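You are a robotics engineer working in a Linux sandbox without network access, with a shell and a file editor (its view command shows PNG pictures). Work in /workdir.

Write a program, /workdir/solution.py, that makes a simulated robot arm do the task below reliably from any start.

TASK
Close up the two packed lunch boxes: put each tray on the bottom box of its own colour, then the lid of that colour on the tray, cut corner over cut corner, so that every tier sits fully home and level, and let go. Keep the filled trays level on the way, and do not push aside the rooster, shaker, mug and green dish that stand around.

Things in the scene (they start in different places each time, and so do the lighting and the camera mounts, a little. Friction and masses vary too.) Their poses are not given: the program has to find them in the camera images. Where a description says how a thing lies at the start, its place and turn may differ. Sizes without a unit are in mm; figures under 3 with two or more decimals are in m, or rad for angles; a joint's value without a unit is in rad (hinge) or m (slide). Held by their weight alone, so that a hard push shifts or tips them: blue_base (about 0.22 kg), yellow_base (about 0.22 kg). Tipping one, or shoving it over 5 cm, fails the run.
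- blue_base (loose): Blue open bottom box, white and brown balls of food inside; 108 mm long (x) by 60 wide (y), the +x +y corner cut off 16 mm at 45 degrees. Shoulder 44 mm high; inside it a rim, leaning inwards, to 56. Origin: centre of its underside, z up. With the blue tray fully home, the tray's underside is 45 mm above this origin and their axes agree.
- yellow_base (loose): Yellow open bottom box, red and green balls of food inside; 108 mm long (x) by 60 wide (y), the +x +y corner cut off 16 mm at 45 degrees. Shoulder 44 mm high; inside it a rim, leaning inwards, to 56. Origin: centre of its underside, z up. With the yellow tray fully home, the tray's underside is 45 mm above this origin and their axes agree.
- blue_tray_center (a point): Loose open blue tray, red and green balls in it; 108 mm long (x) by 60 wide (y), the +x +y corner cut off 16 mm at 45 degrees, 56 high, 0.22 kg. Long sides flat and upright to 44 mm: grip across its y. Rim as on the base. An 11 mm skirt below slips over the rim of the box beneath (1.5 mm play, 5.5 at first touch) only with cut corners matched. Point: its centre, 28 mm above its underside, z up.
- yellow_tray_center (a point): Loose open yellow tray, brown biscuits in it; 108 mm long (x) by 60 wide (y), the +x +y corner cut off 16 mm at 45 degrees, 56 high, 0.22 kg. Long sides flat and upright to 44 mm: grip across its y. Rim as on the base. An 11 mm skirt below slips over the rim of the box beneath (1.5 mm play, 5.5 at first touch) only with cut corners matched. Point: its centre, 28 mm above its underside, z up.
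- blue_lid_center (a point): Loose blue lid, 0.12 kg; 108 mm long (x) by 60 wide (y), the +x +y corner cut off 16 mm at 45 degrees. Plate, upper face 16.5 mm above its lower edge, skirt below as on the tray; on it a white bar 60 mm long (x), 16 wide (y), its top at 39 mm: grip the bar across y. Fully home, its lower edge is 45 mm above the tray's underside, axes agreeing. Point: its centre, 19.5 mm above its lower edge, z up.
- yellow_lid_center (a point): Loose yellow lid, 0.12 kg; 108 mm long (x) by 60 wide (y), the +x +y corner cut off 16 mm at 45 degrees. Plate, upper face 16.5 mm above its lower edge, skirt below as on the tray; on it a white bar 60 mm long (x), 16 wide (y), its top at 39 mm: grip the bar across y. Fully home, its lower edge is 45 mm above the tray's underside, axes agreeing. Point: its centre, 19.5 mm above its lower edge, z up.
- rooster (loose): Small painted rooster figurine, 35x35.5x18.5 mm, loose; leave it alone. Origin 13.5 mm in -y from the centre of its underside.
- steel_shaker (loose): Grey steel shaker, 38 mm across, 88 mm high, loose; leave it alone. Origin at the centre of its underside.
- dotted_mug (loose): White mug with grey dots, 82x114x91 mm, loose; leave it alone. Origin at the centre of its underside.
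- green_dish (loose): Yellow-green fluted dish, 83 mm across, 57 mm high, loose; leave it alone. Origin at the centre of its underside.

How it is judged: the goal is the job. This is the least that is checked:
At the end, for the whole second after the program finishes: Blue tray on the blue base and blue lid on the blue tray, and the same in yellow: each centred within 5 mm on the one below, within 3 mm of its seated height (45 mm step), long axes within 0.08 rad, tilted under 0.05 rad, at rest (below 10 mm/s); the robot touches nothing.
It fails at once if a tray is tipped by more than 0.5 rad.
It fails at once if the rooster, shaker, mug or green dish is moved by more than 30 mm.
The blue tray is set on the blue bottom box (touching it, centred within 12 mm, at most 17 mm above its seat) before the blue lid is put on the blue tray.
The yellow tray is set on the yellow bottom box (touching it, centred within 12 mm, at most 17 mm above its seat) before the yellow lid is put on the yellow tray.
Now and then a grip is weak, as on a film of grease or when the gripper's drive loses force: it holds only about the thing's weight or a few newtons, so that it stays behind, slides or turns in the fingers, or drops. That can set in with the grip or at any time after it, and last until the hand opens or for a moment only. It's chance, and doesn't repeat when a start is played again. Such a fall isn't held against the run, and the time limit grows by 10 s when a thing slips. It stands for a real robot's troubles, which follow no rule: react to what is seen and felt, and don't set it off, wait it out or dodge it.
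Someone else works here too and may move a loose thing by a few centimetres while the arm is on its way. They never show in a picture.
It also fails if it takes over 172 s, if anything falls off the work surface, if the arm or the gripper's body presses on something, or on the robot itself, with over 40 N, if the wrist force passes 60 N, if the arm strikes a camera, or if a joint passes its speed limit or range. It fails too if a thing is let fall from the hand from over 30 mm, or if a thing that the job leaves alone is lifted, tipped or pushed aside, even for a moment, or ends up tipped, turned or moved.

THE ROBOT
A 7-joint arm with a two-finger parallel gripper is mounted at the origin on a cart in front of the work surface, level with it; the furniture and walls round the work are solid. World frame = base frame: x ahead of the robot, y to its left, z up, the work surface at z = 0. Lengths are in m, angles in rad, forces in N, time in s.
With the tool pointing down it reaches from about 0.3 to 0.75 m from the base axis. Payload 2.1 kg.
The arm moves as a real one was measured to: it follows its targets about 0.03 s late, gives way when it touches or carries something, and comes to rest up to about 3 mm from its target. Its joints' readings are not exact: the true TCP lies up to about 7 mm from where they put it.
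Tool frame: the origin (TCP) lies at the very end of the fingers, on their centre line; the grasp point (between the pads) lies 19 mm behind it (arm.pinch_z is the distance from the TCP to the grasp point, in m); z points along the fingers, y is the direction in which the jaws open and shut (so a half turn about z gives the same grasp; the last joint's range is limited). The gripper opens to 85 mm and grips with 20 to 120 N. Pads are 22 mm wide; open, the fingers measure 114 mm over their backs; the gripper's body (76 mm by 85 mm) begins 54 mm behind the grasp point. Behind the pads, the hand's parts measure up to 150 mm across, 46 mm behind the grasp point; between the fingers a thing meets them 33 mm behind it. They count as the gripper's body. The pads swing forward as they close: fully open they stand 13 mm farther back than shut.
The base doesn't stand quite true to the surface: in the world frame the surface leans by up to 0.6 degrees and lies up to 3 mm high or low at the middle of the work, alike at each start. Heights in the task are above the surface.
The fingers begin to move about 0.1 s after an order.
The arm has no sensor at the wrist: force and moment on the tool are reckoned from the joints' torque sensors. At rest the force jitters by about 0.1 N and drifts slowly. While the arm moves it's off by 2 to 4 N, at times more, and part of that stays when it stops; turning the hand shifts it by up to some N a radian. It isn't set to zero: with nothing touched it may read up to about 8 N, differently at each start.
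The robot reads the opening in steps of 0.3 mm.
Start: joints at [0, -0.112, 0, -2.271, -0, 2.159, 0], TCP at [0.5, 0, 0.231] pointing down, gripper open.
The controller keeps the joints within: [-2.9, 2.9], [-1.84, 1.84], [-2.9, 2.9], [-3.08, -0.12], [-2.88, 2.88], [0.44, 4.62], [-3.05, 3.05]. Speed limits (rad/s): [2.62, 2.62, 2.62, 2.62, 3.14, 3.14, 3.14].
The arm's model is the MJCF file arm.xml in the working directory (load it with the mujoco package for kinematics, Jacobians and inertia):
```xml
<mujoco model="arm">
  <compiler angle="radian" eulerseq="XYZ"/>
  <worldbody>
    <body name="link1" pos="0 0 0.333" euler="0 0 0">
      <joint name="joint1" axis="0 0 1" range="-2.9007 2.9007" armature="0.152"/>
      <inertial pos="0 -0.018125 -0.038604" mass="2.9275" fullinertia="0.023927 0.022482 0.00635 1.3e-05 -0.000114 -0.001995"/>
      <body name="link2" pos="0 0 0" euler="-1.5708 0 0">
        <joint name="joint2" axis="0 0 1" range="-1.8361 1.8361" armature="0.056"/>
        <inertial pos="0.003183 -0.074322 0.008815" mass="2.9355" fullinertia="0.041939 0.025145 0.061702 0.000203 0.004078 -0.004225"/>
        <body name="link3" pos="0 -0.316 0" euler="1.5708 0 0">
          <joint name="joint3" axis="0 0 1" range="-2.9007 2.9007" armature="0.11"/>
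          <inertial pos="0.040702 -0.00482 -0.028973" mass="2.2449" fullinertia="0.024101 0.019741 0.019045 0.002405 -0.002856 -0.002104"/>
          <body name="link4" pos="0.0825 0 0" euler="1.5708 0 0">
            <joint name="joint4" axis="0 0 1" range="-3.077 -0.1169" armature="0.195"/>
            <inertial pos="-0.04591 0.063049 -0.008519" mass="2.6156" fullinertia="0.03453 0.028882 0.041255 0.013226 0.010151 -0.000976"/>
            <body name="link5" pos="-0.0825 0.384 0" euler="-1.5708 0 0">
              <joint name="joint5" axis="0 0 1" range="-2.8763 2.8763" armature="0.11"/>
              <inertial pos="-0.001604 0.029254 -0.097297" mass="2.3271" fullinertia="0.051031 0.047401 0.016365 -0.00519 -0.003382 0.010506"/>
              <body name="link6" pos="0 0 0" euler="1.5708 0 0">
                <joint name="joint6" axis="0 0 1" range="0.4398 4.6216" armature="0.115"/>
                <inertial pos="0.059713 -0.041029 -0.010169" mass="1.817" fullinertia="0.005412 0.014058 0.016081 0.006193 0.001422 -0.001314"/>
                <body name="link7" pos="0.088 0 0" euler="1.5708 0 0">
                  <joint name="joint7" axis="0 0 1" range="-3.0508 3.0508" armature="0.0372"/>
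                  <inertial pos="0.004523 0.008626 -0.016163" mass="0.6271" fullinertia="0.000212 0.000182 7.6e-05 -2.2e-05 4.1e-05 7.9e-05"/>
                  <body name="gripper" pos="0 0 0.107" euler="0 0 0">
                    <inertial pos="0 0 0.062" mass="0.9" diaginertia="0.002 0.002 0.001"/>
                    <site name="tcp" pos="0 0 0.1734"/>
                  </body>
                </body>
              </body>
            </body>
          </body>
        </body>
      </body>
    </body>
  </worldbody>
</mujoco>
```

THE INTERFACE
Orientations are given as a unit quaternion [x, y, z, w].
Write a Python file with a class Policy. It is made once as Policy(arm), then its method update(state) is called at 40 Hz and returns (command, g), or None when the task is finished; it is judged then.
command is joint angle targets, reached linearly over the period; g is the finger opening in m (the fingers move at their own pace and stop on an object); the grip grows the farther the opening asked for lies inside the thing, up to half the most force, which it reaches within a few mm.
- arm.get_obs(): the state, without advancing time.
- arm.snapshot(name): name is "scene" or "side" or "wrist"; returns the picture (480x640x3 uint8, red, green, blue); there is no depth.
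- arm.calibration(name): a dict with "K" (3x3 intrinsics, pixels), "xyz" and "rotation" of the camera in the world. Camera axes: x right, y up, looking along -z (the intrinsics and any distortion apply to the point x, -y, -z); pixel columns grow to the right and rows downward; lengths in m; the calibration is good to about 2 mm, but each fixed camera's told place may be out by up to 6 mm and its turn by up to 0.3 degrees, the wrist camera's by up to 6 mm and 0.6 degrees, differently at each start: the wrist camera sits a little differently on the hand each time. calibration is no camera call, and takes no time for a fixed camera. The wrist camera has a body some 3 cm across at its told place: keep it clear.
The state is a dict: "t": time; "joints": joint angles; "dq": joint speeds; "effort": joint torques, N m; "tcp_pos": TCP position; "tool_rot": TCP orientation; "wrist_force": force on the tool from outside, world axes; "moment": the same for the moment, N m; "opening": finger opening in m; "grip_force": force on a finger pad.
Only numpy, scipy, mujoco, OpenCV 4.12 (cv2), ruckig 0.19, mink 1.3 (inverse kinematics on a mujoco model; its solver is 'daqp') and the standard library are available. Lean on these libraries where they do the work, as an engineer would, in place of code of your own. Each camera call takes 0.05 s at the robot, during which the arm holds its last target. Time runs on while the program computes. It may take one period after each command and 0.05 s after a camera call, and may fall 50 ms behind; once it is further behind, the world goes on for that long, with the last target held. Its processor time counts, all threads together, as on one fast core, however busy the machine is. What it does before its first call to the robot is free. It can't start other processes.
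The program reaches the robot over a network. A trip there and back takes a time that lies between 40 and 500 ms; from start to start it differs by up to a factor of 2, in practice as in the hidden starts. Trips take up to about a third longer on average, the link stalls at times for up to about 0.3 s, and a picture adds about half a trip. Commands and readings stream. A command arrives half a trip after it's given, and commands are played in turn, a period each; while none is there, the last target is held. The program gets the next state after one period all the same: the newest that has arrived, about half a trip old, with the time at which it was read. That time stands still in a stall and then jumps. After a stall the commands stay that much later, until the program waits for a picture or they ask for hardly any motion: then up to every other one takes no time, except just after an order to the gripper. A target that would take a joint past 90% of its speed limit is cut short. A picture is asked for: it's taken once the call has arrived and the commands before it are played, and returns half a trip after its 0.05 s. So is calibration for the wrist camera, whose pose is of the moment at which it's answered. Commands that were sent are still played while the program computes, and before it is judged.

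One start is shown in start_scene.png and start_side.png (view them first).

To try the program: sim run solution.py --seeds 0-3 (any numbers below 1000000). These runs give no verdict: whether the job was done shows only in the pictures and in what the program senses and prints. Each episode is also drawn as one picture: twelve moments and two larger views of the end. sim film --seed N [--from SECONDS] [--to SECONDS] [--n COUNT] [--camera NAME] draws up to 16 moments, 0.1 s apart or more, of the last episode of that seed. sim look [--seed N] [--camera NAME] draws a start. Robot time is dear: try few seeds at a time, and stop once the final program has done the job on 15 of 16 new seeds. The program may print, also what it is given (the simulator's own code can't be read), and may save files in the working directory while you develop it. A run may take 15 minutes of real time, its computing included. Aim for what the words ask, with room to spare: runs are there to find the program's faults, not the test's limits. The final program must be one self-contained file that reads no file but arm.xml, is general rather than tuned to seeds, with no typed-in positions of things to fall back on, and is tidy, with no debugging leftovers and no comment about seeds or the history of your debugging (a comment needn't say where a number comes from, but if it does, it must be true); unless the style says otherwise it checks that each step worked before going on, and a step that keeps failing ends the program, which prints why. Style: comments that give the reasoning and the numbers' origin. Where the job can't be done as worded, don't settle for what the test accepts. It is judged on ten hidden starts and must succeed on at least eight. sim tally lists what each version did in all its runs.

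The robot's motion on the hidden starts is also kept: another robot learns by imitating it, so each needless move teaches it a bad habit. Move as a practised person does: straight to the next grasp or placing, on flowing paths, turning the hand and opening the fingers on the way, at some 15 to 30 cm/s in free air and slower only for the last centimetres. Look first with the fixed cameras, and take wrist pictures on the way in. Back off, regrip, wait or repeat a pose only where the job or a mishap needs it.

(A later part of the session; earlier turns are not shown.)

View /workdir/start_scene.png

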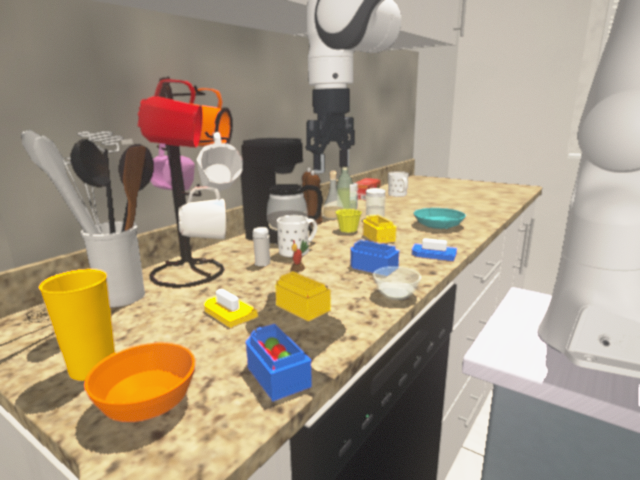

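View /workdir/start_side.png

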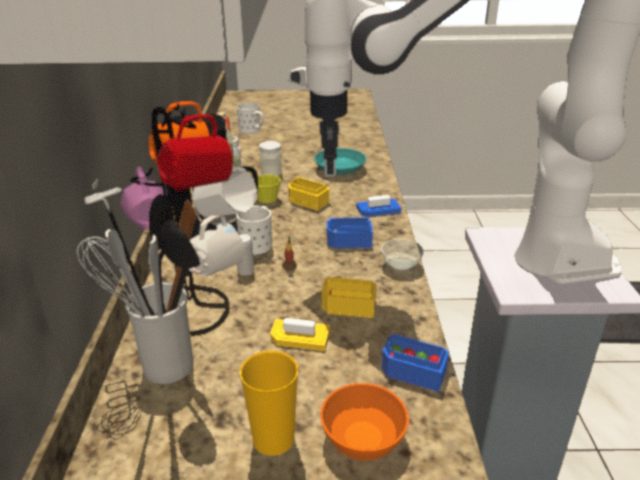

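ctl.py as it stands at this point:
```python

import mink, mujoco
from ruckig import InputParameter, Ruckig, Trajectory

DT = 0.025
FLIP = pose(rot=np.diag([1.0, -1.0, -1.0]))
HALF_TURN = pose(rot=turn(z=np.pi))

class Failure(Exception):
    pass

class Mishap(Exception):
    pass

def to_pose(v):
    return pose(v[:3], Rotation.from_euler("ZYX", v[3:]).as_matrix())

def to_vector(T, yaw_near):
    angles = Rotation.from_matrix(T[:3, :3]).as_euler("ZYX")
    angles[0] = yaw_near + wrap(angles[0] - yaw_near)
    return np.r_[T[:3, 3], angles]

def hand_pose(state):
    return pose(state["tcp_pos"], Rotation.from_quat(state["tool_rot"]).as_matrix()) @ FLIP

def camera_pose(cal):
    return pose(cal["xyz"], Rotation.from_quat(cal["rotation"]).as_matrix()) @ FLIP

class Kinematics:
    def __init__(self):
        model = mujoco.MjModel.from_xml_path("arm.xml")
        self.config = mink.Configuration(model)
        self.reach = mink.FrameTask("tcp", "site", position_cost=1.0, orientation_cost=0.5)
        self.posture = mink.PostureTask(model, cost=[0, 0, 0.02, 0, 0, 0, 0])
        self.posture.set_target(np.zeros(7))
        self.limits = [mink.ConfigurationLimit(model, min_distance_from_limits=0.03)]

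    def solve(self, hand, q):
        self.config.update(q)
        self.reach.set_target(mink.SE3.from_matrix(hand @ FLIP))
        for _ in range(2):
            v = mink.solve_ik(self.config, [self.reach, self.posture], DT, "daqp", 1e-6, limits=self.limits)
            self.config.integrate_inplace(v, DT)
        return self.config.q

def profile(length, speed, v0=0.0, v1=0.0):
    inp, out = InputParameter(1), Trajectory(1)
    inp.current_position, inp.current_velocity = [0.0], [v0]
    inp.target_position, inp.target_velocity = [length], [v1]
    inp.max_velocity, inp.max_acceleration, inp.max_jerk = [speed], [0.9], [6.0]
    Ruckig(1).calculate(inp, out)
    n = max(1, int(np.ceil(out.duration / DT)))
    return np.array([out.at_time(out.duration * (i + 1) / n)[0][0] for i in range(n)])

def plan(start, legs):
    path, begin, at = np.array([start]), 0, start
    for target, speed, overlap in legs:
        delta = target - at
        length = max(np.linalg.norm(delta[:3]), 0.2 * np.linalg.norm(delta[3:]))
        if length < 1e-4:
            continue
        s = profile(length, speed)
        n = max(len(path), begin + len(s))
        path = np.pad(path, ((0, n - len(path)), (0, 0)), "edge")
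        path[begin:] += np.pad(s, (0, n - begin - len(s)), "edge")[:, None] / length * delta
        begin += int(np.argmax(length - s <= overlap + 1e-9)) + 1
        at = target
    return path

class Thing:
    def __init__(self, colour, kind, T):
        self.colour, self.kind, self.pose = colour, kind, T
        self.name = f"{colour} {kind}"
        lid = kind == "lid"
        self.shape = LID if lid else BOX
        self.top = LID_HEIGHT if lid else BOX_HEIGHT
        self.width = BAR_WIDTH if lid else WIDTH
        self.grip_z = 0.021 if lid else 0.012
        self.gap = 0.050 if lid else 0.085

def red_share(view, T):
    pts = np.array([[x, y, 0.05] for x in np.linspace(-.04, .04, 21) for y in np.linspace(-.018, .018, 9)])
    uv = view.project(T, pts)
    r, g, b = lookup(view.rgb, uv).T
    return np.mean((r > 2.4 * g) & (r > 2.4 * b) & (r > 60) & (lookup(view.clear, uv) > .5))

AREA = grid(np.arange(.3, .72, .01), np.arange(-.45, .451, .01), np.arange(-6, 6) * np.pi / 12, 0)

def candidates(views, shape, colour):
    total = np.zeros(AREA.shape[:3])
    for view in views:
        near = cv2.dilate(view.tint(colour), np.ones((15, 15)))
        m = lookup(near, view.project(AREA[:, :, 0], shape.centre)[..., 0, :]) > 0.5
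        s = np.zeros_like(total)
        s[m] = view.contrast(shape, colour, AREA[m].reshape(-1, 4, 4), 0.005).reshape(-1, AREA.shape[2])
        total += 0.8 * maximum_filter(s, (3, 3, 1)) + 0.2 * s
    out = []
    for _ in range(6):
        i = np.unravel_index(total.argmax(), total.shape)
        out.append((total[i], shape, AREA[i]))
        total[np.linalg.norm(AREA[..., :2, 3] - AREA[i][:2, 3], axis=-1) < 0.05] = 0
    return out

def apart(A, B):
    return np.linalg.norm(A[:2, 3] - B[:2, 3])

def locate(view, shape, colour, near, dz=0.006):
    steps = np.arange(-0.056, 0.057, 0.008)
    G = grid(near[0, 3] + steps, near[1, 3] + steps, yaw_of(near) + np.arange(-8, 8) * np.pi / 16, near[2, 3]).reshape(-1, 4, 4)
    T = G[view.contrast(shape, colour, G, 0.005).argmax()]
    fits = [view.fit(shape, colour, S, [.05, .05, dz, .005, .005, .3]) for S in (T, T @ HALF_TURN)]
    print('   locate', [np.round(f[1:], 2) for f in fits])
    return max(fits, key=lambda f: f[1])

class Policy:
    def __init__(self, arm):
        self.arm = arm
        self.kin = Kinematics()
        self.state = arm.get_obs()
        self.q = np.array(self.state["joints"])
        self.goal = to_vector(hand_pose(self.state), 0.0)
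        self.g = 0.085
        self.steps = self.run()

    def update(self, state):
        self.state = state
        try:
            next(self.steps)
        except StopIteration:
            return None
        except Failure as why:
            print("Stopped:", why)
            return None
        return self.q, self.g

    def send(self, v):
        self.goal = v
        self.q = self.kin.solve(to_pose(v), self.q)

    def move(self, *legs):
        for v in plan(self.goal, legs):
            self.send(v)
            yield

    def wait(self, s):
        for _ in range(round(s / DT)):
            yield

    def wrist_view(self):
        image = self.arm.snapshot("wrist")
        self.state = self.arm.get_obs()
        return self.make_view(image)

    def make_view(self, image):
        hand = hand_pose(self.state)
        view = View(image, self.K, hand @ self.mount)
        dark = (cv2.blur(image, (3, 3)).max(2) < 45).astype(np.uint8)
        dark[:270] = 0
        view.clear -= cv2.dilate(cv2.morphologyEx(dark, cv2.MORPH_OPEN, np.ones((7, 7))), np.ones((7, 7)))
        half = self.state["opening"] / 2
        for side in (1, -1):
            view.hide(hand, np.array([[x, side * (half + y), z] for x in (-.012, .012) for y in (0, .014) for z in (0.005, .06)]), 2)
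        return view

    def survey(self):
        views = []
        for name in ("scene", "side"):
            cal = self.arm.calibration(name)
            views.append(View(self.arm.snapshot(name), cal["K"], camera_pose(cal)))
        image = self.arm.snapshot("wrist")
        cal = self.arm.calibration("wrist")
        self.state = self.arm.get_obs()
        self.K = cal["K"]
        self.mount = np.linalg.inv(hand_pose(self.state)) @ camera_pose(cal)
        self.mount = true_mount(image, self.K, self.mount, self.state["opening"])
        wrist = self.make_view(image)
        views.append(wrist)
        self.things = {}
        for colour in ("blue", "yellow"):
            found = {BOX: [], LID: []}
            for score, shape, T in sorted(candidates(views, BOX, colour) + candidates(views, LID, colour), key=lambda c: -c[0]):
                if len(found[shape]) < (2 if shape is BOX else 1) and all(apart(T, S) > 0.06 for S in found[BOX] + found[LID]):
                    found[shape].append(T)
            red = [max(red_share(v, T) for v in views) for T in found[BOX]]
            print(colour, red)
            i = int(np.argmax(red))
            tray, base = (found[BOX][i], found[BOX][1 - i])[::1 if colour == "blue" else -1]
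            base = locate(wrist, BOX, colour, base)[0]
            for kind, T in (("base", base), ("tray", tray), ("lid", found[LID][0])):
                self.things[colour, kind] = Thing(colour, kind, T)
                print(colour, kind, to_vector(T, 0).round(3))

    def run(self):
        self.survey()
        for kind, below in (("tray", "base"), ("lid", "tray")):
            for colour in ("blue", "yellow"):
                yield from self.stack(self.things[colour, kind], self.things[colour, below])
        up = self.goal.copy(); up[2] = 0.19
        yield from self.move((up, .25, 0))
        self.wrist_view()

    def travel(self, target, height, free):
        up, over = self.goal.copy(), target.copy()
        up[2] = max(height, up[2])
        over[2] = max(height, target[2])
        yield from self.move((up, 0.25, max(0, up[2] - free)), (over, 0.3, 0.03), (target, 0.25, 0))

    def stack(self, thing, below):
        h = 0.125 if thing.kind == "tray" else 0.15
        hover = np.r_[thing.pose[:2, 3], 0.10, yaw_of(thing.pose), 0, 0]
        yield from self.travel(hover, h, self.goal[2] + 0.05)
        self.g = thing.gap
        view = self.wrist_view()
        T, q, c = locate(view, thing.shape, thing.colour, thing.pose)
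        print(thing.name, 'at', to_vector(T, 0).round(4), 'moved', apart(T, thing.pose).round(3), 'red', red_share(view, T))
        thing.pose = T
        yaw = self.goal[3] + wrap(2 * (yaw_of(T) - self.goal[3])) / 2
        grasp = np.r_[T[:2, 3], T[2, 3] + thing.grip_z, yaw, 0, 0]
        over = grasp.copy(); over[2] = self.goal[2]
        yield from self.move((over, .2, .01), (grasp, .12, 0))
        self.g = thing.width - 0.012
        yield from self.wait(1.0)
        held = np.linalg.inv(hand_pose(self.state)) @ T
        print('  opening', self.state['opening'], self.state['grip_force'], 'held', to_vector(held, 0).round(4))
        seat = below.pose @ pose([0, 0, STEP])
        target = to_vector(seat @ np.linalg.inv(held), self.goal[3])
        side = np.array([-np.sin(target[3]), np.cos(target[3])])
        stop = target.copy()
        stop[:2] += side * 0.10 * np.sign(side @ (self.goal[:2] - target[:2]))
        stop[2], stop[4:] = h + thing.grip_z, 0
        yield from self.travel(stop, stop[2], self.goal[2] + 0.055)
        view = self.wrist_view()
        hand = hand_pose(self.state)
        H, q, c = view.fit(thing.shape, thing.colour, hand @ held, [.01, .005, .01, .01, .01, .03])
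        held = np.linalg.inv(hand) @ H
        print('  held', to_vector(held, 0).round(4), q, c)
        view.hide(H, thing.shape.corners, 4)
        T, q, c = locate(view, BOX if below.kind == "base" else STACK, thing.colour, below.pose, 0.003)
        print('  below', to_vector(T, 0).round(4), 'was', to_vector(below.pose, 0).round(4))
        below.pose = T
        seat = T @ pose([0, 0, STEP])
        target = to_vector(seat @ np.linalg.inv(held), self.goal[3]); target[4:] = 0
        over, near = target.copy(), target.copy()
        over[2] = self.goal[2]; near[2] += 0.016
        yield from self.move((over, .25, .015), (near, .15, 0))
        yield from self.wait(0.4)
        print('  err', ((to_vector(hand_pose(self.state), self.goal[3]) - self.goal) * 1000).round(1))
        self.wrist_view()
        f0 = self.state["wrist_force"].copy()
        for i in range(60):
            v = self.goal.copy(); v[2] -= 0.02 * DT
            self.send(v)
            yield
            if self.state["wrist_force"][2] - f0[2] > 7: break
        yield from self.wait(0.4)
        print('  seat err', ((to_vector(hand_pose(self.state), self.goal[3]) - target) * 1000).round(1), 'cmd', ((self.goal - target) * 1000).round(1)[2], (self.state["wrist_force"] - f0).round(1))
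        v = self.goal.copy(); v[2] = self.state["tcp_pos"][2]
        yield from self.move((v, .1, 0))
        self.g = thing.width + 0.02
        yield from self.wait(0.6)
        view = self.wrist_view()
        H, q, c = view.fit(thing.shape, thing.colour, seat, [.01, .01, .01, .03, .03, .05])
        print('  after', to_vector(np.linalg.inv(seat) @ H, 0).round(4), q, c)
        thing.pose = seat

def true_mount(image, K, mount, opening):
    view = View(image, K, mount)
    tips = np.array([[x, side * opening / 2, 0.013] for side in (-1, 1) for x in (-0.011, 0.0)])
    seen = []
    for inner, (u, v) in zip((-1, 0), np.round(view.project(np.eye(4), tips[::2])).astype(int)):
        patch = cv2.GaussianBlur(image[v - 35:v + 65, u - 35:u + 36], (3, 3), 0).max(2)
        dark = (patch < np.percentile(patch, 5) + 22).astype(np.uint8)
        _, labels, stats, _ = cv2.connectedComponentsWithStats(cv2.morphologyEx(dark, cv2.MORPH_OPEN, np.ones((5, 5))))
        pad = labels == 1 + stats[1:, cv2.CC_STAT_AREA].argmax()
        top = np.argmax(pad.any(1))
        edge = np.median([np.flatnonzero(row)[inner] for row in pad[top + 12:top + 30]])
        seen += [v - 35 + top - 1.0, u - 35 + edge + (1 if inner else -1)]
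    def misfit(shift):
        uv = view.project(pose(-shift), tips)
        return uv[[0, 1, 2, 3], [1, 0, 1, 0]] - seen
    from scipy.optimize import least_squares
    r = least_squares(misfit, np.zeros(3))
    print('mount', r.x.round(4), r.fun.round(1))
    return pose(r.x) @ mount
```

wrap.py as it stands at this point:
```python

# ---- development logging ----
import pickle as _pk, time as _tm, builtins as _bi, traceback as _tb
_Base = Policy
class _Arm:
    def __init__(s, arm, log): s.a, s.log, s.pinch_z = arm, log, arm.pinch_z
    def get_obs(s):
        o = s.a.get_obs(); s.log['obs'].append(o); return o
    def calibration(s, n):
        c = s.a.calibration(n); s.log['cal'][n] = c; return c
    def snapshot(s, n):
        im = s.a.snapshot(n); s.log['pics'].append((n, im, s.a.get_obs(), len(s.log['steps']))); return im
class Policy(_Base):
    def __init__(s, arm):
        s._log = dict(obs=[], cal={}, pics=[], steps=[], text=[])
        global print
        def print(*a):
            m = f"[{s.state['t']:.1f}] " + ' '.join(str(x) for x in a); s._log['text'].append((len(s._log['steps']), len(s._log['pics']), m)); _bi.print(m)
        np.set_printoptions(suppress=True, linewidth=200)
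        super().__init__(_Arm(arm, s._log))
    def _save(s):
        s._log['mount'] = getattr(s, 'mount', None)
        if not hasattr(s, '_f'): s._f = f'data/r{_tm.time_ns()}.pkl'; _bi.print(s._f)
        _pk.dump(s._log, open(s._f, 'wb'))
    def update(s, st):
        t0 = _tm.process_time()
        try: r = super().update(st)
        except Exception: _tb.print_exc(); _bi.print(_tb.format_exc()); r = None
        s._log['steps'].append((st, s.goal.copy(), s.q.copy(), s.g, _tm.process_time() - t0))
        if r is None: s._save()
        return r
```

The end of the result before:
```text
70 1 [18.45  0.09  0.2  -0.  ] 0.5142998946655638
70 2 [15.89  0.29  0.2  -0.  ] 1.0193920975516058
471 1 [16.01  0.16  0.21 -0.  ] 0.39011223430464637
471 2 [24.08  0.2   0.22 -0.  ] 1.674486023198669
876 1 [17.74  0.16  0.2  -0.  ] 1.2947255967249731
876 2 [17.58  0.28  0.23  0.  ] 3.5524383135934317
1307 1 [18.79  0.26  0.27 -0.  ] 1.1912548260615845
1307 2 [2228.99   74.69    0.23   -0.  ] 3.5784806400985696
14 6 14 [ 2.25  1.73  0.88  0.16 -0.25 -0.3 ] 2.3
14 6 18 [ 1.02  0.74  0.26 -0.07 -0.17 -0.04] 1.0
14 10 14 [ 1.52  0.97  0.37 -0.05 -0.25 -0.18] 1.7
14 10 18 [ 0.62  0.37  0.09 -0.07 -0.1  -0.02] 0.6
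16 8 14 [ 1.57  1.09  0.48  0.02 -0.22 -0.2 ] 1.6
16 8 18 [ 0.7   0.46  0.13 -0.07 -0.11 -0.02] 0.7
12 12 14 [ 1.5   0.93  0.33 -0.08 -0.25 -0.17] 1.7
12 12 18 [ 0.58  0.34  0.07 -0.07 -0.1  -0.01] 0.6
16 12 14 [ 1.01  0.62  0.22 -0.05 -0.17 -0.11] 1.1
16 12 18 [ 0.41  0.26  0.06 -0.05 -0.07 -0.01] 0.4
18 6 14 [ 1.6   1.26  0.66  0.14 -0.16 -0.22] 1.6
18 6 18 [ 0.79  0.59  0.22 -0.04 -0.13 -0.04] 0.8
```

```bash
cd /workdir; cat > solution.py <<'E'
"""Close two lunch boxes: each tray on its base, then each lid on its tray.

All six things share one five-sided outline, so they are found by matching that
outline to the colour edges in a picture. The fixed cameras place them to about a
centimetre. The wrist camera then looks once on the way in to each grasp, and once
on the way in to each placing, from a spot where it sees the held thing and its
seat side by side, so that the camera's and the arm's errors mostly cancel.

Poses are 4x4 matrices. The "hand" frame is the tool frame turned z up, so a thing
held level has the hand's axes. A "waypoint" is (x, y, z, yaw, pitch, roll) of it.
"""
import copy
from collections import deque

import cv2
import mink
import mujoco
import numpy as np
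from scipy.ndimage import maximum_filter
from scipy.optimize import least_squares
from scipy.spatial.transform import Rotation

cv2.setNumThreads(1)

# Sizes from the task description.
LENGTH, WIDTH, CUT = 0.108, 0.060, 0.016
SHOULDER, BOX_HEIGHT, STEP, SKIRT = 0.044, 0.056, 0.045, 0.011
PLATE, LID_HEIGHT, BAR_WIDTH = 0.0165, 0.039, 0.016
TALLEST_BYSTANDER = 0.091      # the mug; bystanders are passed over, never located
PAD_WIDTH, OPEN_PAD_SETBACK = 0.022, 0.013
RIM_INSET = 0.008              # rim top inside the outline; fitted to wrist pictures

DT = 0.025
# The arm rings with a period of about 0.37 s (measured). A moving average of that
# length cancels the ringing, a second one limits jerk; together they round corners.
SMOOTHING = np.convolve(np.ones(15) / 15, np.ones(10) / 10)
SETTLE = len(SMOOTHING) * DT
FREE_SPEED, CLIMB_SPEED, APPROACH_SPEED = 0.28, 0.24, 0.15
# The arm gives 1 mm per 2.5 N and a touch is known 0.25 s late (both measured), so
# an unexpected touch adds about 30 N at the grasp speed and 20 N at the seat speed.
GRASP_SPEED, SEAT_SPEED = 0.05, 0.03
TOUCH_FORCE = 7.0              # above the 2 to 4 N by which the reading is off in motion
CLEARANCE = 0.025              # covers 7 mm TCP error, the surface's lean and the sag
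LOOK_HEIGHT, OVERVIEW_HEIGHT = 0.10, 0.20
SEAT_TOLERANCE = 0.0045        # a tier caught on the rim stands up to 11 mm high
MAX_HAND_TILT = 0.3            # more would swing the wrist into the things at the wall
MAX_TWIST = 2.95               # last joint, 0.1 rad inside its range
ATTEMPTS = 5


class Mishap(Exception):
    """A step went wrong in a way that another attempt may put right."""


class Failure(Exception):
    """The job cannot go on."""


# ------------------------------------------------------------------ geometry

def pose(xyz=(0, 0, 0), rotvec=(0, 0, 0)):
    T = np.eye(4)
    T[:3, :3], T[:3, 3] = Rotation.from_rotvec(rotvec).as_matrix(), xyz
    return T


inv = np.linalg.inv
UPSIDE_DOWN = pose(rotvec=(np.pi, 0, 0))
HALF_TURN = pose(rotvec=(0, 0, np.pi))


def z_flipped(xyz, quat):
    """Gives the hand frame from the tool's pose, or OpenCV axes from a camera's."""
    return pose(xyz, Rotation.from_quat(quat).as_rotvec()) @ UPSIDE_DOWN


def apply(T, points):
    return points @ np.swapaxes(T[..., :3, :3], -1, -2) + T[..., None, :3, 3]


def wrap(angle):
    return (angle + np.pi) % (2 * np.pi) - np.pi


def tilt(T):
    return np.arccos(np.clip(T[2, 2], -1, 1))


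def apart(A, B):
    return np.linalg.norm(A[..., :2, 3] - B[..., :2, 3], axis=-1)


def twist(point):
    """Angle of the last joint at a waypoint, with the tool pointing down."""
    return np.arctan2(point[1], point[0]) - point[3]


def waypoint(T):
    """Takes the yaw within the last joint's turn, so that it can be interpolated."""
    point = np.r_[T[:3, 3], Rotation.from_matrix(T[:3, :3]).as_euler("ZYX")]
    point[3] += twist(point) - wrap(twist(point))
    return point


def pose_of(point):
    return pose(point[:3], Rotation.from_euler("ZYX", point[3:]).as_rotvec())


def at_height(point, z):
    return np.r_[point[:2], z, point[3:]]


def level(T, z):
    return pose((T[0, 3], T[1, 3], z), (0, 0, waypoint(T)[3]))


def pose_grid(xs, ys, z, turns):
    """Level poses indexed [x, y, yaw], with the yaws spread over half a turn."""
    yaws = np.array([pose(rotvec=(0, 0, np.pi * (i / turns - 0.5))) for i in range(turns)])
    grid = np.tile(yaws, (len(xs), len(ys), 1, 1, 1))
    grid[..., 0, 3], grid[..., 1, 3], grid[..., 2, 3] = xs[:, None, None], ys[:, None], z
    return grid


def ring(z, inset=0.0):
    x, y = LENGTH / 2 - inset, WIDTH / 2 - inset
    cut = CUT - inset * (2 - np.sqrt(2))
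    return np.array([[-x, -y, z], [x, -y, z], [x, y - cut, z], [x - cut, y, z], [-x, y, z]])


class Shape:
    """A convex body: the outline drawn up from bottom to shoulder, perhaps with a rim."""

    def __init__(self, bottom, shoulder, rim=None):
        rings = [ring(bottom), ring(shoulder)] + ([ring(rim, RIM_INSET)] if rim else [])
        self.corners = np.vstack(rings)
        self.centre = np.array([[0, 0, (bottom + shoulder) / 2]])
        self.core = np.vstack([ring(bottom + 0.004, 0.006), ring(shoulder - 0.004, 0.006)])
        up = np.tile([0, 0, 1.0], (5, 1))
        walls = [np.cross(np.roll(a, -1, 0) - a, b - a) for a, b in zip(rings, rings[1:])]
        faces = [-up] + walls + [up]
        edges = [(r[i], r[(i + 1) % 5], faces[k][i], faces[k + 1][i])
                 for k, r in enumerate(rings) for i in range(5)]
        edges += [(rings[0][i], rings[1][i], walls[0][i - 1], walls[0][i]) for i in range(5)]
        self.coarse, self.fine = self.sample(edges, 0.020), self.sample(edges, 0.003)

    @staticmethod
    def sample(edges, spacing):
        """Points on the edges, the step to the next one, and the two faces' normals."""
        rows = []
        for a, b, left, right in edges:
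            n = max(1, round(np.linalg.norm(b - a) / spacing))
            rows += [(a + (b - a) * (i + 0.5) / n, (b - a) / n, left, right) for i in range(n)]
        return np.array(rows).transpose(1, 0, 2)


BOX, LID = Shape(0, SHOULDER, BOX_HEIGHT), Shape(0, PLATE)
# A seated tier and those below it have one colour, so they show one silhouette.
SEATED = {"base": BOX, "tray": Shape(-STEP, SHOULDER, BOX_HEIGHT), "lid": Shape(-2 * STEP, PLATE)}


class Thing:
    def __init__(self, colour, kind, T):
        self.colour, self.kind, self.pose = colour, kind, T
        self.name = f"{colour} {kind}"
        self.astray = False    # set once a mishap may have left it tilted or on top of something
        if kind == "lid":
            # Finger tips 4.5 mm above the plate leave 18 mm of the bar between the pads.
            self.shape, self.height, self.width = LID, LID_HEIGHT, BAR_WIDTH
            self.grip_height, self.gap = PLATE + 0.0045, 0.050
        else:
            # A deep grip, with the rim still 8 mm short of the palm; 9 mm spare each side.
            self.shape, self.height, self.width = BOX, BOX_HEIGHT, WIDTH
            self.grip_height, self.gap = 0.012, 0.078

    def top(self):
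        return self.pose[2, 3] + self.height + LENGTH / 2 * np.sin(tilt(self.pose))


# -------------------------------------------------------------------- vision

def lookup(image, uv):
    """Bilinear samples, 0 outside. remap wants a 2D map under 32768 a side."""
    flat = uv.reshape(-1, 2).astype(np.float32)
    grid = np.pad(flat, ((0, 256 - len(flat) % 256), (0, 0))).reshape(-1, 256, 2)
    values = cv2.remap(image, grid, None, cv2.INTER_LINEAR).reshape(-1, *image.shape[2:])
    return values[:len(flat)].reshape(uv.shape[:-1] + image.shape[2:])


class Fit:
    """A pose, with the share of its outline that lies on colour edges.

    quality counts only the part of the outline that is in view, cover all of it.
    """

    def __init__(self, T, quality=0.0, cover=0.0):
        self.pose, self.quality, self.cover = T, quality, cover

    def good(self, quality=0.8, cover=0.45):
        return self.quality >= quality and self.cover >= cover


class View:
    """One picture, its camera, and a mask of where nothing is known to be in the way."""

    def __init__(self, image, K, camera):
        self.rgb, self.K, self.camera = image.astype(np.float32), K, camera
        self.clear = np.ones(image.shape[:2], np.float32)
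        self.tints = {}

    def tint(self, colour):
        """0..1 for "is this colour"; ratios, so that sun and shadow read alike."""
        if colour not in self.tints:
            r, g, b = cv2.split(cv2.GaussianBlur(self.rgb, (3, 3), 0.6))
            if colour == "blue":
                value = (b - np.maximum(r, g)) / (b + 40) - 0.08
            else:   # In sample pictures the tan counter read up to 0.19, the boxes mostly over 0.33.
                value = (g - b - 0.7 * np.abs(r - g)) / (g + 10) - 0.19
            self.tints[colour] = np.clip(value / 0.14, 0, 1)
        return self.tints[colour]

    def project(self, T, points):
        p = apply(inv(self.camera) @ T, points)
        return p[..., :2] / np.maximum(p[..., 2:], 0.01) * np.diag(self.K)[:2] + self.K[:2, 2]

    def without(self, T, corners):
        """The same view, ignoring a convex body and 3 pixels round it."""
        view = copy.copy(self)
        view.clear = self.clear.copy()
        hull = cv2.convexHull(np.round(self.project(T, corners)).astype(np.int32))
        cv2.fillConvexPoly(view.clear, hull, 0.0)
        cv2.polylines(view.clear, [hull], True, 0.0, 7)
        return view

    def outline(self, shape, samples, T):
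        """Pixels of the edge samples, outward normals, and lengths (0 if off the silhouette)."""
        points, along, left, right = samples
        eye = apply(inv(T), self.camera[None, :3, 3])
        facing = [(eye @ n.T)[..., 0, :] > np.sum(points * n, -1) for n in (left, right)]
        uv = self.project(T, points)
        tangent = self.project(T, points + along) - uv
        length = np.hypot(tangent[..., 0], tangent[..., 1]) + 1e-9
        normal = tangent[..., ::-1] * [1, -1] / length[..., None]
        normal *= np.sign(np.sum(normal * (uv - self.project(T, shape.centre)), -1))[..., None]
        return uv, normal, length * (facing[0] != facing[1])

    def contrast(self, shape, colour, poses):
        """For each pose, how far the colour is present 5 mm inside and absent 5 mm outside."""
        tint, score = self.tint(colour), np.zeros(poses.shape[:-2])
        # Two cheap tests drop most poses: colour round the centre, then all over the body.
        likely = lookup(cv2.dilate(tint, np.ones((31, 31))), self.project(poses, shape.centre))[..., 0] > 0.5
        uv = self.project(poses[likely], shape.core)
        seen = lookup(self.clear, uv)
        likely[likely] = np.sum(lookup(tint, uv) * seen, -1) > np.maximum(1.5, 0.45 * seen.sum(-1))
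        T = poses[likely]
        uv, normal, length = self.outline(shape, shape.coarse, T)
        depth = np.linalg.norm(T[:, :3, 3] - self.camera[:3, 3], axis=1)
        step = normal * np.maximum(2.0, 0.005 * self.K[0, 0] / depth)[:, None, None]
        drop = (lookup(tint, uv - step) - lookup(tint, uv + step)) * lookup(self.clear, uv)
        score[likely] = np.sum(drop * length, -1) / length.sum(-1)
        return score

    def edge_offsets(self, colour, uv, normal, reach):
        """Distance along each normal to where the colour ends, and whether it does."""
        s = np.arange(-reach - 2, reach + 2.1, 0.5)
        tint = lookup(self.tint(colour), uv[:, None] + s[:, None] * normal[:, None])
        drop, s = (tint[:, :-8] - tint[:, 8:] + tint[:, 2:-6] - tint[:, 6:-2]) / 2, s[4:-4]
        best = np.argmax(drop * (1 - 0.3 * np.abs(s) / reach), axis=1)
        edge = uv + s[best, None] * normal
        found = (drop[np.arange(len(best)), best] > 0.4) & (lookup(self.clear, edge) > 0.99)
        # The tint is not linear across an edge; the mix of the raw colours is.
        rgb = lookup(self.rgb, edge[:, None] + np.linspace(-2.5, 2.5, 11)[:, None] * normal[:, None])
        rgb -= rgb[:, -1:].copy()
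        share = np.sum(rgb * rgb[:, :1], -1) / (np.sum(rgb[:, :1] ** 2, -1) + 1)
        return s[best] + np.clip(np.trapezoid(np.clip(share, 0, 1), dx=0.5) - 2.5, -1.5, 1.5), found

    def fit(self, shape, colour, start, spread):
        """Pulls the outline onto the colour edges by reweighted Gauss-Newton steps.

        spread is how far the pose may be off: 3 shifts and 3 turns, in its own axes.
        """
        prior = np.diag(np.asarray(spread) ** -2.0)
        nudges = np.array([pose(d[:3], d[3:]) for d in np.eye(6) * 1e-4])
        change, T = np.zeros(6), start
        for reach in (14, 10, 6, 3, 3):
            uv, normal, length = self.outline(shape, shape.fine, T)
            keep = (length > 0.5) & (lookup(self.clear, uv) > 0.99)
            uv, normal = uv[keep], normal[keep]
            offset, found = self.edge_offsets(colour, uv, normal, reach)
            if found.sum() < 8:
                return Fit(start)
            J = np.sum((self.project(T @ nudges, shape.fine[0][keep]) - uv) * normal, -1).T / 1e-4
            step = np.zeros(6)
            for scale in (reach, reach / 2, reach / 4):
                weighted = J.T * found / (1 + ((offset - J @ step) / scale) ** 2) ** 2
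                step = np.linalg.solve(weighted @ J + prior, weighted @ offset - prior @ change)
            change += step
            T = start @ pose(change[:3], change[3:])
        matched = length[keep][found & (np.abs(offset - J @ step) < 1.5)].sum()
        return Fit(T, matched / length[keep].sum(), matched / length.sum())

    def inside(self, T, z):
        """Pixels over the middle of a thing at height z, where they are in view."""
        x, y = np.meshgrid(np.linspace(-0.04, 0.04, 21), np.linspace(-0.018, 0.018, 9))
        uv = self.project(T, np.c_[x.ravel(), y.ravel(), np.full(x.size, z)])
        return uv, lookup(self.clear, uv) > 0.5

    def red_share(self, T):
        """Share of a box's opening that shows red balls. Brown, unlike red, has g well over b."""
        uv, seen = self.inside(T, 0.05)
        r, g, b = lookup(self.rgb, uv).T
        return np.mean(seen & (r > 1.8 * g) & (r > 1.8 * b) & (r - g > 3 * (g - b) + 25))

    def right_way_up(self, thing, T):
        """From above, food or the white bar interrupts the thing's own colour."""
        uv, seen = self.inside(T, thing.height - 0.01)
        return np.mean(seen & (lookup(self.tint(thing.colour), uv) < 0.5)) > 0.1


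# Where the downward tool can work on the counter: from its near limit of reach
# outwards, and up to 0.45 m either side.
WORKSPACE = pose_grid(np.arange(0.29, 0.70, 0.01), np.arange(-0.45, 0.451, 0.01), 0.0, 12)


def candidates(views, shape, colour):
    """The likeliest (score, shape, pose) on the counter, best first."""
    total = 0
    for view in views:
        score = view.contrast(shape, colour, WORKSPACE)
        # The cameras may disagree by a grid step, so each may use a neighbouring cell.
        total = total + 0.8 * maximum_filter(score, (3, 3, 1)) + 0.2 * score
    peaks = []
    while len(peaks) < 8 and total.max() > 0.3:
        T = WORKSPACE[np.unravel_index(total.argmax(), total.shape)]
        peaks.append((total.max(), shape, T))
        total[apart(WORKSPACE, T) < 0.05] = 0
    return peaks


def fit_either_way(view, shape, colour, T, spread):
    """Tries the cut corner at both ends; the wrong one loses about 15% of the outline."""
    fits = [view.fit(shape, colour, start, spread) for start in (T, T @ HALF_TURN)]
    return max(fits, key=lambda fit: fit.quality)


def locate(view, shape, colour, near):
    """Finds a level thing within 6 cm of where it was, at about the same height."""
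    steps = np.arange(-0.056, 0.057, 0.008)
    grid = pose_grid(near[0, 3] + steps, near[1, 3] + steps, near[2, 3], 16).reshape(-1, 4, 4)
    best = grid[view.contrast(shape, colour, grid).argmax()]
    return fit_either_way(view, shape, colour, best, (0.05, 0.05, 0.005, 0.005, 0.005, 0.3))


def locate_astray(view, thing, alike):
    """Finds a fallen thing, which may have bounced away, lean, or lie on another.

    alike are the other things of its colour: no edge shows against them, and
    they must not be taken for it.
    """
    masked = view
    for other in alike:
        masked = masked.without(other.pose, other.shape.corners)
    steps = np.arange(-0.11, 0.111, 0.011)
    leans = [pose(rotvec=(x, y, 0)) for x, y in ((0, 0), (0.35, 0), (-0.35, 0), (0, 0.35), (0, -0.35))]
    fits = []
    for z in np.arange(0, 0.12, 0.027):
        grid = pose_grid(thing.pose[0, 3] + steps, thing.pose[1, 3] + steps, z, 12).reshape(-1, 4, 4)
        for other in alike:
            if z < other.pose[2, 3] + 0.04:
                grid = grid[apart(grid, other.pose) > 0.04]
        for lean in leans:
            poses = grid @ lean
            best = poses[view.contrast(thing.shape, thing.colour, poses).argmax()]
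            fits.append(fit_either_way(masked, thing.shape, thing.colour, best, (0.05,) * 3 + (0.2,) * 3))
    return max(fits, key=lambda fit: fit.quality + fit.cover)


def corrected_mount(image, K, mount, opening):
    """Removes the wrist camera's mounting error (up to 6 mm) using the open finger tips.

    Each black pad shows its near tip corner as its top row, and the middle of its
    tip as its inner edge some 20 pixels lower. Both are at known places in the hand.
    """
    view = View(image, K, mount)
    tips = np.array([[x, side * opening / 2, OPEN_PAD_SETBACK]
                     for side in (-1, 1) for x in (-PAD_WIDTH / 2, 0)])
    seen = []
    for inner, (u, v) in zip((-1, 0), np.round(view.project(np.eye(4), tips[::2])).astype(int)):
        patch = cv2.GaussianBlur(image[v - 35:v + 65, u - 35:u + 36], (3, 3), 0).max(2)
        dark = (patch < np.percentile(patch, 5) + 22).astype(np.uint8)
        _, labels, stats, _ = cv2.connectedComponentsWithStats(
            cv2.morphologyEx(dark, cv2.MORPH_OPEN, np.ones((5, 5))))
        pad = labels == stats[1:, cv2.CC_STAT_AREA].argmax() + 1
        top = pad.any(1).argmax()
        edge = [np.flatnonzero(row)[inner] for row in pad[top + 12:top + 30] if row.any()]
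        if not edge:
            return mount
        seen += [v - 35 + top - 1, u - 35 + np.median(edge) + (1 if inner else -1)]
    result = least_squares(
        lambda shift: view.project(pose(-shift), tips)[[0, 1, 2, 3], [1, 0, 1, 0]] - seen, np.zeros(3))
    plausible = np.abs(result.x).max() < 0.010 and np.abs(result.fun).max() < 3
    return pose(result.x) @ mount if plausible else mount


# -------------------------------------------------------------------- motion

class Robot:
    """Streams smoothed hand paths and takes pictures. Its generators yield once a period."""

    def __init__(self, arm):
        model = mujoco.MjModel.from_xml_path("arm.xml")
        self.config = mink.Configuration(model)
        self.reach = mink.FrameTask("tcp", "site", position_cost=1.0, orientation_cost=0.5)
        # The spare degree of freedom keeps the elbow upright.
        self.elbow = mink.PostureTask(model, cost=[0, 0, 0.02, 0, 0, 0, 0])
        self.elbow.set_target(np.zeros(7))
        self.limits = [mink.ConfigurationLimit(model, min_distance_from_limits=0.03)]
        self.arm, self.state = arm, arm.get_obs()
        self.config.update(self.state["joints"])
        self.gap = 0.085
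        self.goal = waypoint(self.hand())
        self.halt()
        self.K = self.mount = None

    def hand(self):
        return z_flipped(self.state["tcp_pos"], self.state["tool_rot"])

    def halt(self):
        """Forgets the motion still in the smoothing filter."""
        self.recent = deque([self.goal] * len(SMOOTHING), len(SMOOTHING))

    def aim_at(self, point):
        self.recent.append(point)
        self.goal = SMOOTHING @ np.array(self.recent)
        self.reach.set_target(mink.SE3.from_matrix(pose_of(self.goal) @ UPSIDE_DOWN))
        for _ in range(2):
            speed = mink.solve_ik(self.config, [self.reach, self.elbow], DT, "daqp", 1e-6, limits=self.limits)
            self.config.integrate_inplace(speed, DT)

    def move(self, *legs, linger=SETTLE, until=lambda: False):
        """Runs through (waypoint, speed) legs, then lingers. True if `until` cut it short."""
        points, times = [self.recent[-1]], [0.0]
        for point, speed in legs:
            step = point - points[-1]
            # A turn of 1 rad counts as 0.2 m: 1.4 rad/s at most, under half the wrist's limit.
            times.append(times[-1] + max(np.linalg.norm(step[:3]), 0.2 * np.linalg.norm(step[3:])) / speed)
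            points.append(point)
        clock = np.arange(DT, times[-1] + linger + DT, DT)
        for point in np.array([np.interp(clock, times, axis) for axis in np.transpose(points)]).T:
            self.aim_at(point)
            yield
            if until():
                return True
        return False

    def wait(self, seconds, until=lambda: False):
        return (yield from self.move(linger=seconds, until=until))

    def route(self, point, height):
        """Legs up to a safe height if below it, across, and down to the waypoint."""
        here = self.recent[-1]
        return [(at_height(here, max(here[2], height)), CLIMB_SPEED),
                (at_height(point, max(point[2], height)), FREE_SPEED), (point, CLIMB_SPEED)]

    def descend(self, legs, linger):
        """Moves down until something pushes back. True if it did."""
        free = self.state["wrist_force"][2]
        touched = yield from self.move(
            *legs, linger=linger, until=lambda: self.state["wrist_force"][2] - free > TOUCH_FORCE)
        if touched:
            # Aim 1 mm below where the hand was stopped: that leaves a few newtons.
            self.halt()
            self.recent.append(at_height(self.goal, max(self.goal[2], self.state["tcp_pos"][2] - 0.001)))
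        return touched

    def fixed_views(self):
        views = []
        for name in ("scene", "side"):
            told = self.arm.calibration(name)
            views.append(View(self.arm.snapshot(name), told["K"], z_flipped(told["xyz"], told["rotation"])))
        return views

    def wrist_view(self):
        """A wrist picture with the gripper masked out. The arm must be at rest."""
        image = self.arm.snapshot("wrist")
        self.state = self.arm.get_obs()
        hand, opening = self.hand(), self.state["opening"]
        if self.mount is None:
            told = self.arm.calibration("wrist")
            self.K = told["K"]
            self.mount = corrected_mount(
                image, self.K, inv(hand) @ z_flipped(told["xyz"], told["rotation"]), opening)
        view = View(image, self.K, hand @ self.mount)
        # The black linkage shows only below row 270; the grey pad sides go by their size.
        dark = (cv2.blur(image, (3, 3)).max(2) < 45).astype(np.uint8)
        dark[:270] = 0
        block = np.ones((7, 7))
        view.clear -= cv2.dilate(cv2.morphologyEx(dark, cv2.MORPH_OPEN, block), block)
        setback = OPEN_PAD_SETBACK * (opening / 0.085) ** 2
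        for side in (-1, 1):
            view = view.without(hand, np.array([[x, side * (opening / 2 + y), setback + z]
                                                for x in (-0.011, 0.011) for y in (0, 0.010) for z in (0, 0.04)]))
        return view


# ----------------------------------------------------------------------- job

class Policy:
    def __init__(self, arm):
        self.robot = Robot(arm)
        self.things = {}
        self.job = self.close_boxes()

    def update(self, state):
        self.robot.state = state
        try:
            next(self.job)
        except StopIteration:
            print("Both lunch boxes are closed.")
            return None
        except Failure as why:
            print(f"Stopped: {why}.")
            return None
        return self.robot.config.q, self.robot.gap

    def close_boxes(self):
        robot = self.robot
        self.survey()
        # Trays first, so that the tall loads never have to cross a closed box; of
        # each pair the nearer first.
        for kind, below in (("tray", "base"), ("lid", "tray")):
            hand = robot.hand()
            for colour in sorted(("blue", "yellow"), key=lambda c: apart(self.things[c, kind].pose, hand)):
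                yield from self.stack(self.things[colour, kind], self.things[colour, below])
        yield from robot.move((at_height(robot.goal, self.safe_height() + 0.01), CLIMB_SPEED))

    def survey(self):
        """Finds all six things from the start pose."""
        views = self.robot.fixed_views() + [self.robot.wrist_view()]
        for colour in ("blue", "yellow"):
            # A lid's outline half fits a box, so the two shapes compete for each place.
            peaks = candidates(views, BOX, colour) + candidates(views, LID, colour)
            found = {BOX: [], LID: []}
            for _, shape, T in sorted(peaks, key=lambda peak: -peak[0]):
                if all(apart(T, taken) > WIDTH for taken in found[BOX][:2] + found[LID][:1]):
                    found[shape].append(T)
            if len(found[BOX]) < 2 or not found[LID]:
                raise Failure(f"cannot see all three {colour} things")
            # Red balls mark the blue tray and the yellow base.
            plain, red = sorted(found[BOX][:2], key=lambda T: max(view.red_share(T) for view in views))
            base, tray = (plain, red) if colour == "blue" else (red, plain)
            fit = locate(views[-1], BOX, colour, base)
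            for kind, T in (("base", fit.pose if fit.good() else base), ("tray", tray), ("lid", found[LID][0])):
                self.things[colour, kind] = Thing(colour, kind, T)

    def safe_height(self, carried=None):
        """The height at which finger tips or a load's underside clear everything."""
        tops = [thing.top() for thing in self.things.values() if thing is not carried]
        return max(tops + [TALLEST_BYSTANDER]) + CLEARANCE

    def alike(self, thing):
        return [other for other in self.things.values() if other.colour == thing.colour and other is not thing]

    def stack(self, thing, below):
        for _ in range(ATTEMPTS):
            try:
                yield from self.approach(thing)
                held = yield from self.grasp(thing, below)
                yield from self.place(thing, below, held)
                return
            except Mishap as mishap:
                print(f"{thing.name}: {mishap}")
        yield from self.robot.move((at_height(self.robot.goal, OVERVIEW_HEIGHT), CLIMB_SPEED))
        raise Failure(f"the {thing.name} is not home after {ATTEMPTS} attempts")

    # Picking up.

    def approach(self, thing):
        """Goes to above the thing, opening on the way, and finds its exact pose."""
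        robot = self.robot
        robot.gap = thing.gap
        for _ in range(3):
            spot = waypoint(level(thing.pose, thing.top() + 0.045))
            spot[2] = max(spot[2], self.safe_height() + 0.03 if thing.astray else LOOK_HEIGHT)
            # Of the two ways round, this one keeps the camera on the robot's side.
            spot[3] = wrap(2 * spot[3]) / 2
            yield from robot.move(*robot.route(spot, self.safe_height()), linger=SETTLE + 0.05)
            view = robot.wrist_view()
            fit = locate(view, thing.shape, thing.colour, thing.pose)
            if thing.astray and not fit.good(0.92):
                fit = locate_astray(view, thing, self.alike(thing))
            if not (fit.good(cover=0.3) and view.right_way_up(thing, fit.pose)):
                yield from self.search(thing)
            elif thing.kind == "tray" and (view.red_share(fit.pose) > 0.04) != (thing.colour == "blue"):
                # That is the base: either it was moved here, or the two were mixed up.
                base = self.things[thing.colour, "base"]
                if apart(base.pose, fit.pose) > WIDTH:
                    thing.pose = base.pose
                base.pose = fit.pose
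            else:
                thing.pose = fit.pose
                if fit.cover > 0.6 or apart(fit.pose, robot.hand()) < 0.02:
                    return
        raise Mishap("not found lying the right way up")

    def search(self, thing):
        """Looks for a thing all over the counter, with the hand out of the way."""
        robot = self.robot
        yield from robot.move((at_height(robot.goal, OVERVIEW_HEIGHT), CLIMB_SPEED))
        views = robot.fixed_views() + [robot.wrist_view()]
        known = [other.pose for other in self.alike(thing)] + thing.tried
        for _, _, T in candidates(views, thing.shape, thing.colour):
            if all(apart(T, place) > WIDTH for place in known):
                thing.pose = T
                return

    def grasp(self, thing, below):
        """Closes the fingers on the thing. Returns its pose in the hand."""
        robot = self.robot

        def cost(grip):
            """Turning needed; ruled out if it takes the last joint past its range."""
            here, there = waypoint(thing.pose @ grip), waypoint(below.pose @ grip)
            beyond = max(abs(twist(here)), abs(twist(there))) > MAX_TWIST
            return abs(here[3] - robot.goal[3]) + abs(there[3] - here[3]) + 100 * beyond

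        grip = pose((0, 0, thing.grip_height))
        grip = min(grip, grip @ HALF_TURN, key=cost)
        # The fingers come down along the thing's axis, slowly from where they could strike it.
        depth = thing.height - thing.grip_height
        over, near, end = (waypoint(thing.pose @ pose((0, 0, up)) @ grip) for up in (depth + 0.04, 0.8 * depth, 0))
        for point in (over, near, end):
            point[4:] = np.clip(point[4:], -MAX_HAND_TILT, MAX_HAND_TILT) * (tilt(thing.pose) > 0.04)
        over[2] = max(over[2], min(robot.goal[2], LOOK_HEIGHT))
        # The fingers start 0.1 s late, so they can be ordered just before the hand arrives.
        legs = [(over, APPROACH_SPEED), (near, APPROACH_SPEED), (end, GRASP_SPEED)]
        touched = yield from robot.descend(legs, SETTLE - 0.15)
        if touched and robot.state["tcp_pos"][2] > end[2] + 0.008:
            raise Mishap("the fingers struck something on the way down")
        robot.gap = max(0.0, thing.width - 0.025)
        yield from robot.wait(1.2, until=lambda: robot.state["grip_force"] > 30)
        if not self.holding(thing):
            raise Mishap(f"the fingers closed to {robot.state['opening'] * 1000:.0f} mm")
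        held = inv(robot.hand()) @ thing.pose
        held[1, 3] = 0.0       # closing centres it
        return held

    def holding(self, thing):
        # The opening reads about 1 mm under the width of what is gripped.
        return abs(self.robot.state["opening"] + 0.001 - thing.width) < 0.004

    def lost(self, thing):
        """Notes where the thing left the hand, and gives up this attempt."""
        thing.pose, thing.astray = level(self.robot.hand(), 0.0), True
        self.robot.gap = thing.gap
        return Mishap("slipped out of the fingers")

    # Putting down.

    def place(self, thing, below, held):
        robot = self.robot
        for _ in range(3):
            held = yield from self.carry(thing, below, held)
            seat = below.pose @ pose((0, 0, STEP))
            if (yield from self.lower(thing, seat, held)):
                break
            print(f"{thing.name}: did not slip home, lining up again")
        else:
            raise Failure(f"the {thing.name} will not go onto the {below.name}")
        robot.gap = thing.gap
        yield from robot.wait(1.0, until=lambda: robot.state["opening"] > thing.width + 0.003)
        thing.pose = seat
        if not self.seated(thing, seat):
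            thing.astray = True
            raise Mishap("not fully home after letting go")

    def carry(self, thing, below, held):
        """Brings the thing alongside its seat and measures both. Returns its pose in the hand."""
        robot = self.robot
        for _ in range(4):
            spot = waypoint(level(below.pose @ inv(held), 0.0))
            # Stop 12 cm short, where the load does not hide the seat. The camera sits
            # off centre, so the load hides more on one side.
            across = np.array([-np.sin(spot[3]), np.cos(spot[3])])
            side = 1 if across @ (robot.goal[:2] - spot[:2]) > 0 else -1
            spot[:2] += across * (side * 0.115 + 1.5 * robot.mount[1, 3])
            # Keep 4 cm over the rim as well, for the path's corner to round above it.
            hang = -apply(held, thing.shape.corners)[:, 2].min()
            spot[2] = max(self.safe_height(thing), below.top() + 0.04) + hang
            gripped = self.holding(thing)
            slipped = yield from robot.move(*robot.route(spot, spot[2]), linger=SETTLE + 0.05,
                                            until=lambda: gripped and not self.holding(thing))
            if slipped:
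                raise self.lost(thing)
            view = robot.wrist_view()
            held = self.measure_grip(view, thing, below, held)
            view = view.without(robot.hand() @ held, thing.shape.corners)
            fit = locate(view, SEATED[below.kind], below.colour, below.pose)
            if fit.good(cover=0.25):
                below.pose = fit.pose
                if fit.cover > 0.5:
                    return held
        raise Failure(f"cannot find the {below.name}")

    def measure_grip(self, view, thing, below, held):
        """Between flat pads a thing can only slide along them, or turn about the jaw axis."""
        hand = self.robot.hand()
        masked = view.without(below.pose, SEATED[below.kind].corners)
        spread = (0.004, 0.001, 0.004, 0.005, 0.03, 0.01)
        fit = masked.fit(thing.shape, thing.colour, hand @ held, spread)
        if not fit.good(0.85, 0.2):
            slips = np.array([pose((x, 0, z), (0, turn, 0)) for x in np.arange(-0.024, 0.025, 0.004)
                              for z in np.arange(-0.03, 0.011, 0.004) for turn in np.arange(-0.6, 0.61, 0.06)])
            poses = hand @ slips @ held
            best = poses[np.argsort(-masked.contrast(thing.shape, thing.colour, poses))[:12]]
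            fit = max([fit] + [masked.fit(thing.shape, thing.colour, T, spread) for T in best],
                      key=lambda fit: fit.quality)
        return inv(hand) @ fit.pose if fit.good(0.7, 0.15) else held

    def lower(self, thing, seat, held):
        """Sets the thing down on its seat. True if it went fully home."""
        robot = self.robot
        end = waypoint(seat @ inv(held))
        end[4:] = np.clip(end[4:], -MAX_HAND_TILT, MAX_HAND_TILT)
        # Smoothing spreads the braking over 8 mm more. Aiming 5 mm too low makes
        # sure of a touch without exceeding some 20 N.
        legs = [(at_height(end, robot.goal[2]), FREE_SPEED),
                (at_height(end, end[2] + SKIRT + 0.008), APPROACH_SPEED),
                (at_height(end, end[2] - 0.005), SEAT_SPEED)]
        touched = yield from robot.descend(legs, SETTLE + 0.3)
        if not self.holding(thing):
            raise self.lost(thing)
        if touched and abs(robot.state["tcp_pos"][2] - end[2]) < SEAT_TOLERANCE:
            return True
        # Stopped high or not at all: it is caught on the rim, or has slid in the fingers.
        yield from robot.wait(SETTLE)
        return self.seated(thing, seat)

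    def seated(self, thing, seat):
        """Judges height and level from the size and taper of the outline, seen close up."""
        fit = self.robot.wrist_view().fit(
            SEATED[thing.kind], thing.colour, seat, (0.005, 0.005, 0.01, 0.01, 0.05, 0.03))
        error = inv(seat) @ fit.pose
        return fit.good(0.6, 0.15) and abs(error[2, 3]) < SEAT_TOLERANCE and tilt(error) < 0.05
E
python - <<'E'
s=open('solution.py').read()
s=s.replace("""        known = [other.pose for other in self.alike(thing)] + thing.tried
""","""        thing.ruled_out.append(thing.pose)
        known = [other.pose for other in self.alike(thing)] + thing.ruled_out
""").replace("""on top of something
        if kind""","""on top of something
        self.ruled_out = []    # places where a close look did not find it
        if kind""")
open('solution.py','w').write(s)
E
cat > wrap.py <<'E'

# ---- development logging ----
import pickle as _pk, time as _tm, builtins as _bi, traceback as _tb
_Base = Policy
_LOG = {}
def _f(T): return np.round(np.r_[T[:3,3]*1000, Rotation.from_matrix(T[:3,:3]).as_euler('ZYX')*100],1)
def _trace(obj, name, fmt):
    old = obj[name] if isinstance(obj, dict) else getattr(obj, name)
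    def new(*a, **k):
        r = old(*a, **k); print('   ', name, fmt(a, r)); return r
    obj.__setitem__(name, new) if isinstance(obj, dict) else setattr(obj, name, new)
_oldfit = View.fit
def _fit(self, shape, colour, start, spread):
    r = _oldfit(self, shape, colour, start, spread); _LOG['last'] = (r, start)
    _LOG['fits'].append((len(_LOG['pics'])-1, shape.corners, r.pose, self.camera, r.quality, r.cover)); return r
View.fit = _fit
_trace(globals(), 'locate', lambda a, r: f"{a[2]} {_f(r.pose)} q {r.quality:.2f} {r.cover:.2f} moved {apart(r.pose,a[3])*1000:.0f}")
_trace(globals(), 'locate_astray', lambda a, r: f"{_f(r.pose)} q {r.quality:.2f} {r.cover:.2f}")
_trace(globals(), 'corrected_mount', lambda a, r: (r[:3,3]-a[2][:3,3]).round(4))
_trace(_Base, 'measure_grip', lambda a, r: f"{_f(r)} was {_f(a[4])} q {_LOG['last'][0].quality:.2f} {_LOG['last'][0].cover:.2f}")
_trace(_Base, 'seated', lambda a, r: f"{r} {_f(inv(a[2])@_LOG['last'][0].pose)} q {_LOG['last'][0].quality:.2f} {_LOG['last'][0].cover:.2f}")
_od = Robot.descend
def _desc(self, legs, *a, **k):
    f0 = self.state['wrist_force'].copy()
    r = yield from _od(self, legs, *a, **k)
    if r or legs[-1][1] == SEAT_SPEED: print('    descend', r, 'meas-end', ((self.state['tcp_pos']-legs[-1][0][:3])*1000).round(1), (self.state['wrist_force']-f0).round(1))
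    return r
Robot.descend = _desc
class _Arm:
    def __init__(s, arm, log): s.a, s.log, s.pinch_z = arm, log, arm.pinch_z
    def get_obs(s):
        o = s.a.get_obs(); s.log['obs'].append(o); return o
    def calibration(s, n):
        c = s.a.calibration(n); s.log['cal'][n] = c; return c
    def snapshot(s, n):
        im = s.a.snapshot(n); s.log['pics'].append((n, im, s.a.get_obs(), len(s.log['steps']))); return im
class Policy(_Base):
    def __init__(s, arm):
        s._log = _LOG; _LOG.update(obs=[], cal={}, pics=[], steps=[], text=[], fits=[])
        global print
        def print(*a):
            m = f"[{s.robot.state['t']:.1f}] " + ' '.join(str(x) for x in a); s._log['text'].append((len(s._log['steps']), len(s._log['pics']), m)); _bi.print(m)
        np.set_printoptions(suppress=True, linewidth=200)
        s._f = f'data/r{_tm.time_ns()}.pkl'; _bi.print(s._f)
        super().__init__(_Arm(arm, s._log))
    def _save(s):
        s._log['mount'] = s.robot.mount
        _pk.dump({k:v for k,v in s._log.items() if k!='last'}, open(s._f, 'wb'))
    def update(s, st):
        t0 = _tm.process_time()
        try: r = super().update(st)
        except Exception: _bi.print(_tb.format_exc()); r = None
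        s._log['steps'].append((st, s.robot.goal.copy(), s.robot.config.q, s.robot.gap, _tm.process_time() - t0))
        if r is None: s._save()
        return r
E
cat > offline.py <<'E'
import pickle,glob,sys,time,numpy as np
import solution as S
np.set_printoptions(precision=3,suppress=True,linewidth=200)
class Fake:
    def __init__(s,L): s.L=L
    def get_obs(s): return s.L['pics'][2][2]
    def calibration(s,n): return s.L['cal'][n]
    def snapshot(s,n): return [p[1] for p in s.L['pics'][:3] if p[0]==n][0]
if __name__=='__main__':
  for f in sorted(glob.glob('data/r*'))[int(sys.argv[1]):]:
    L=pickle.load(open(f,'rb')); P=S.Policy(Fake(L)); t=time.process_time(); P.survey(); print(f,round(time.process_time()-t,2),*[S.waypoint(t.pose)[[0,1,3]] for t in P.things.values()])
E
python offline.py 0
```

```text
data/r1799215453523385440.pkl 0.58 [ 0.472 -0.12   0.316] [0.56 0.29 0.  ] [ 0.33   0.31  -0.524] [ 0.477  0.1   -0.052] [ 0.55  -0.26   0.262] [ 0.36  -0.31   0.785]
```

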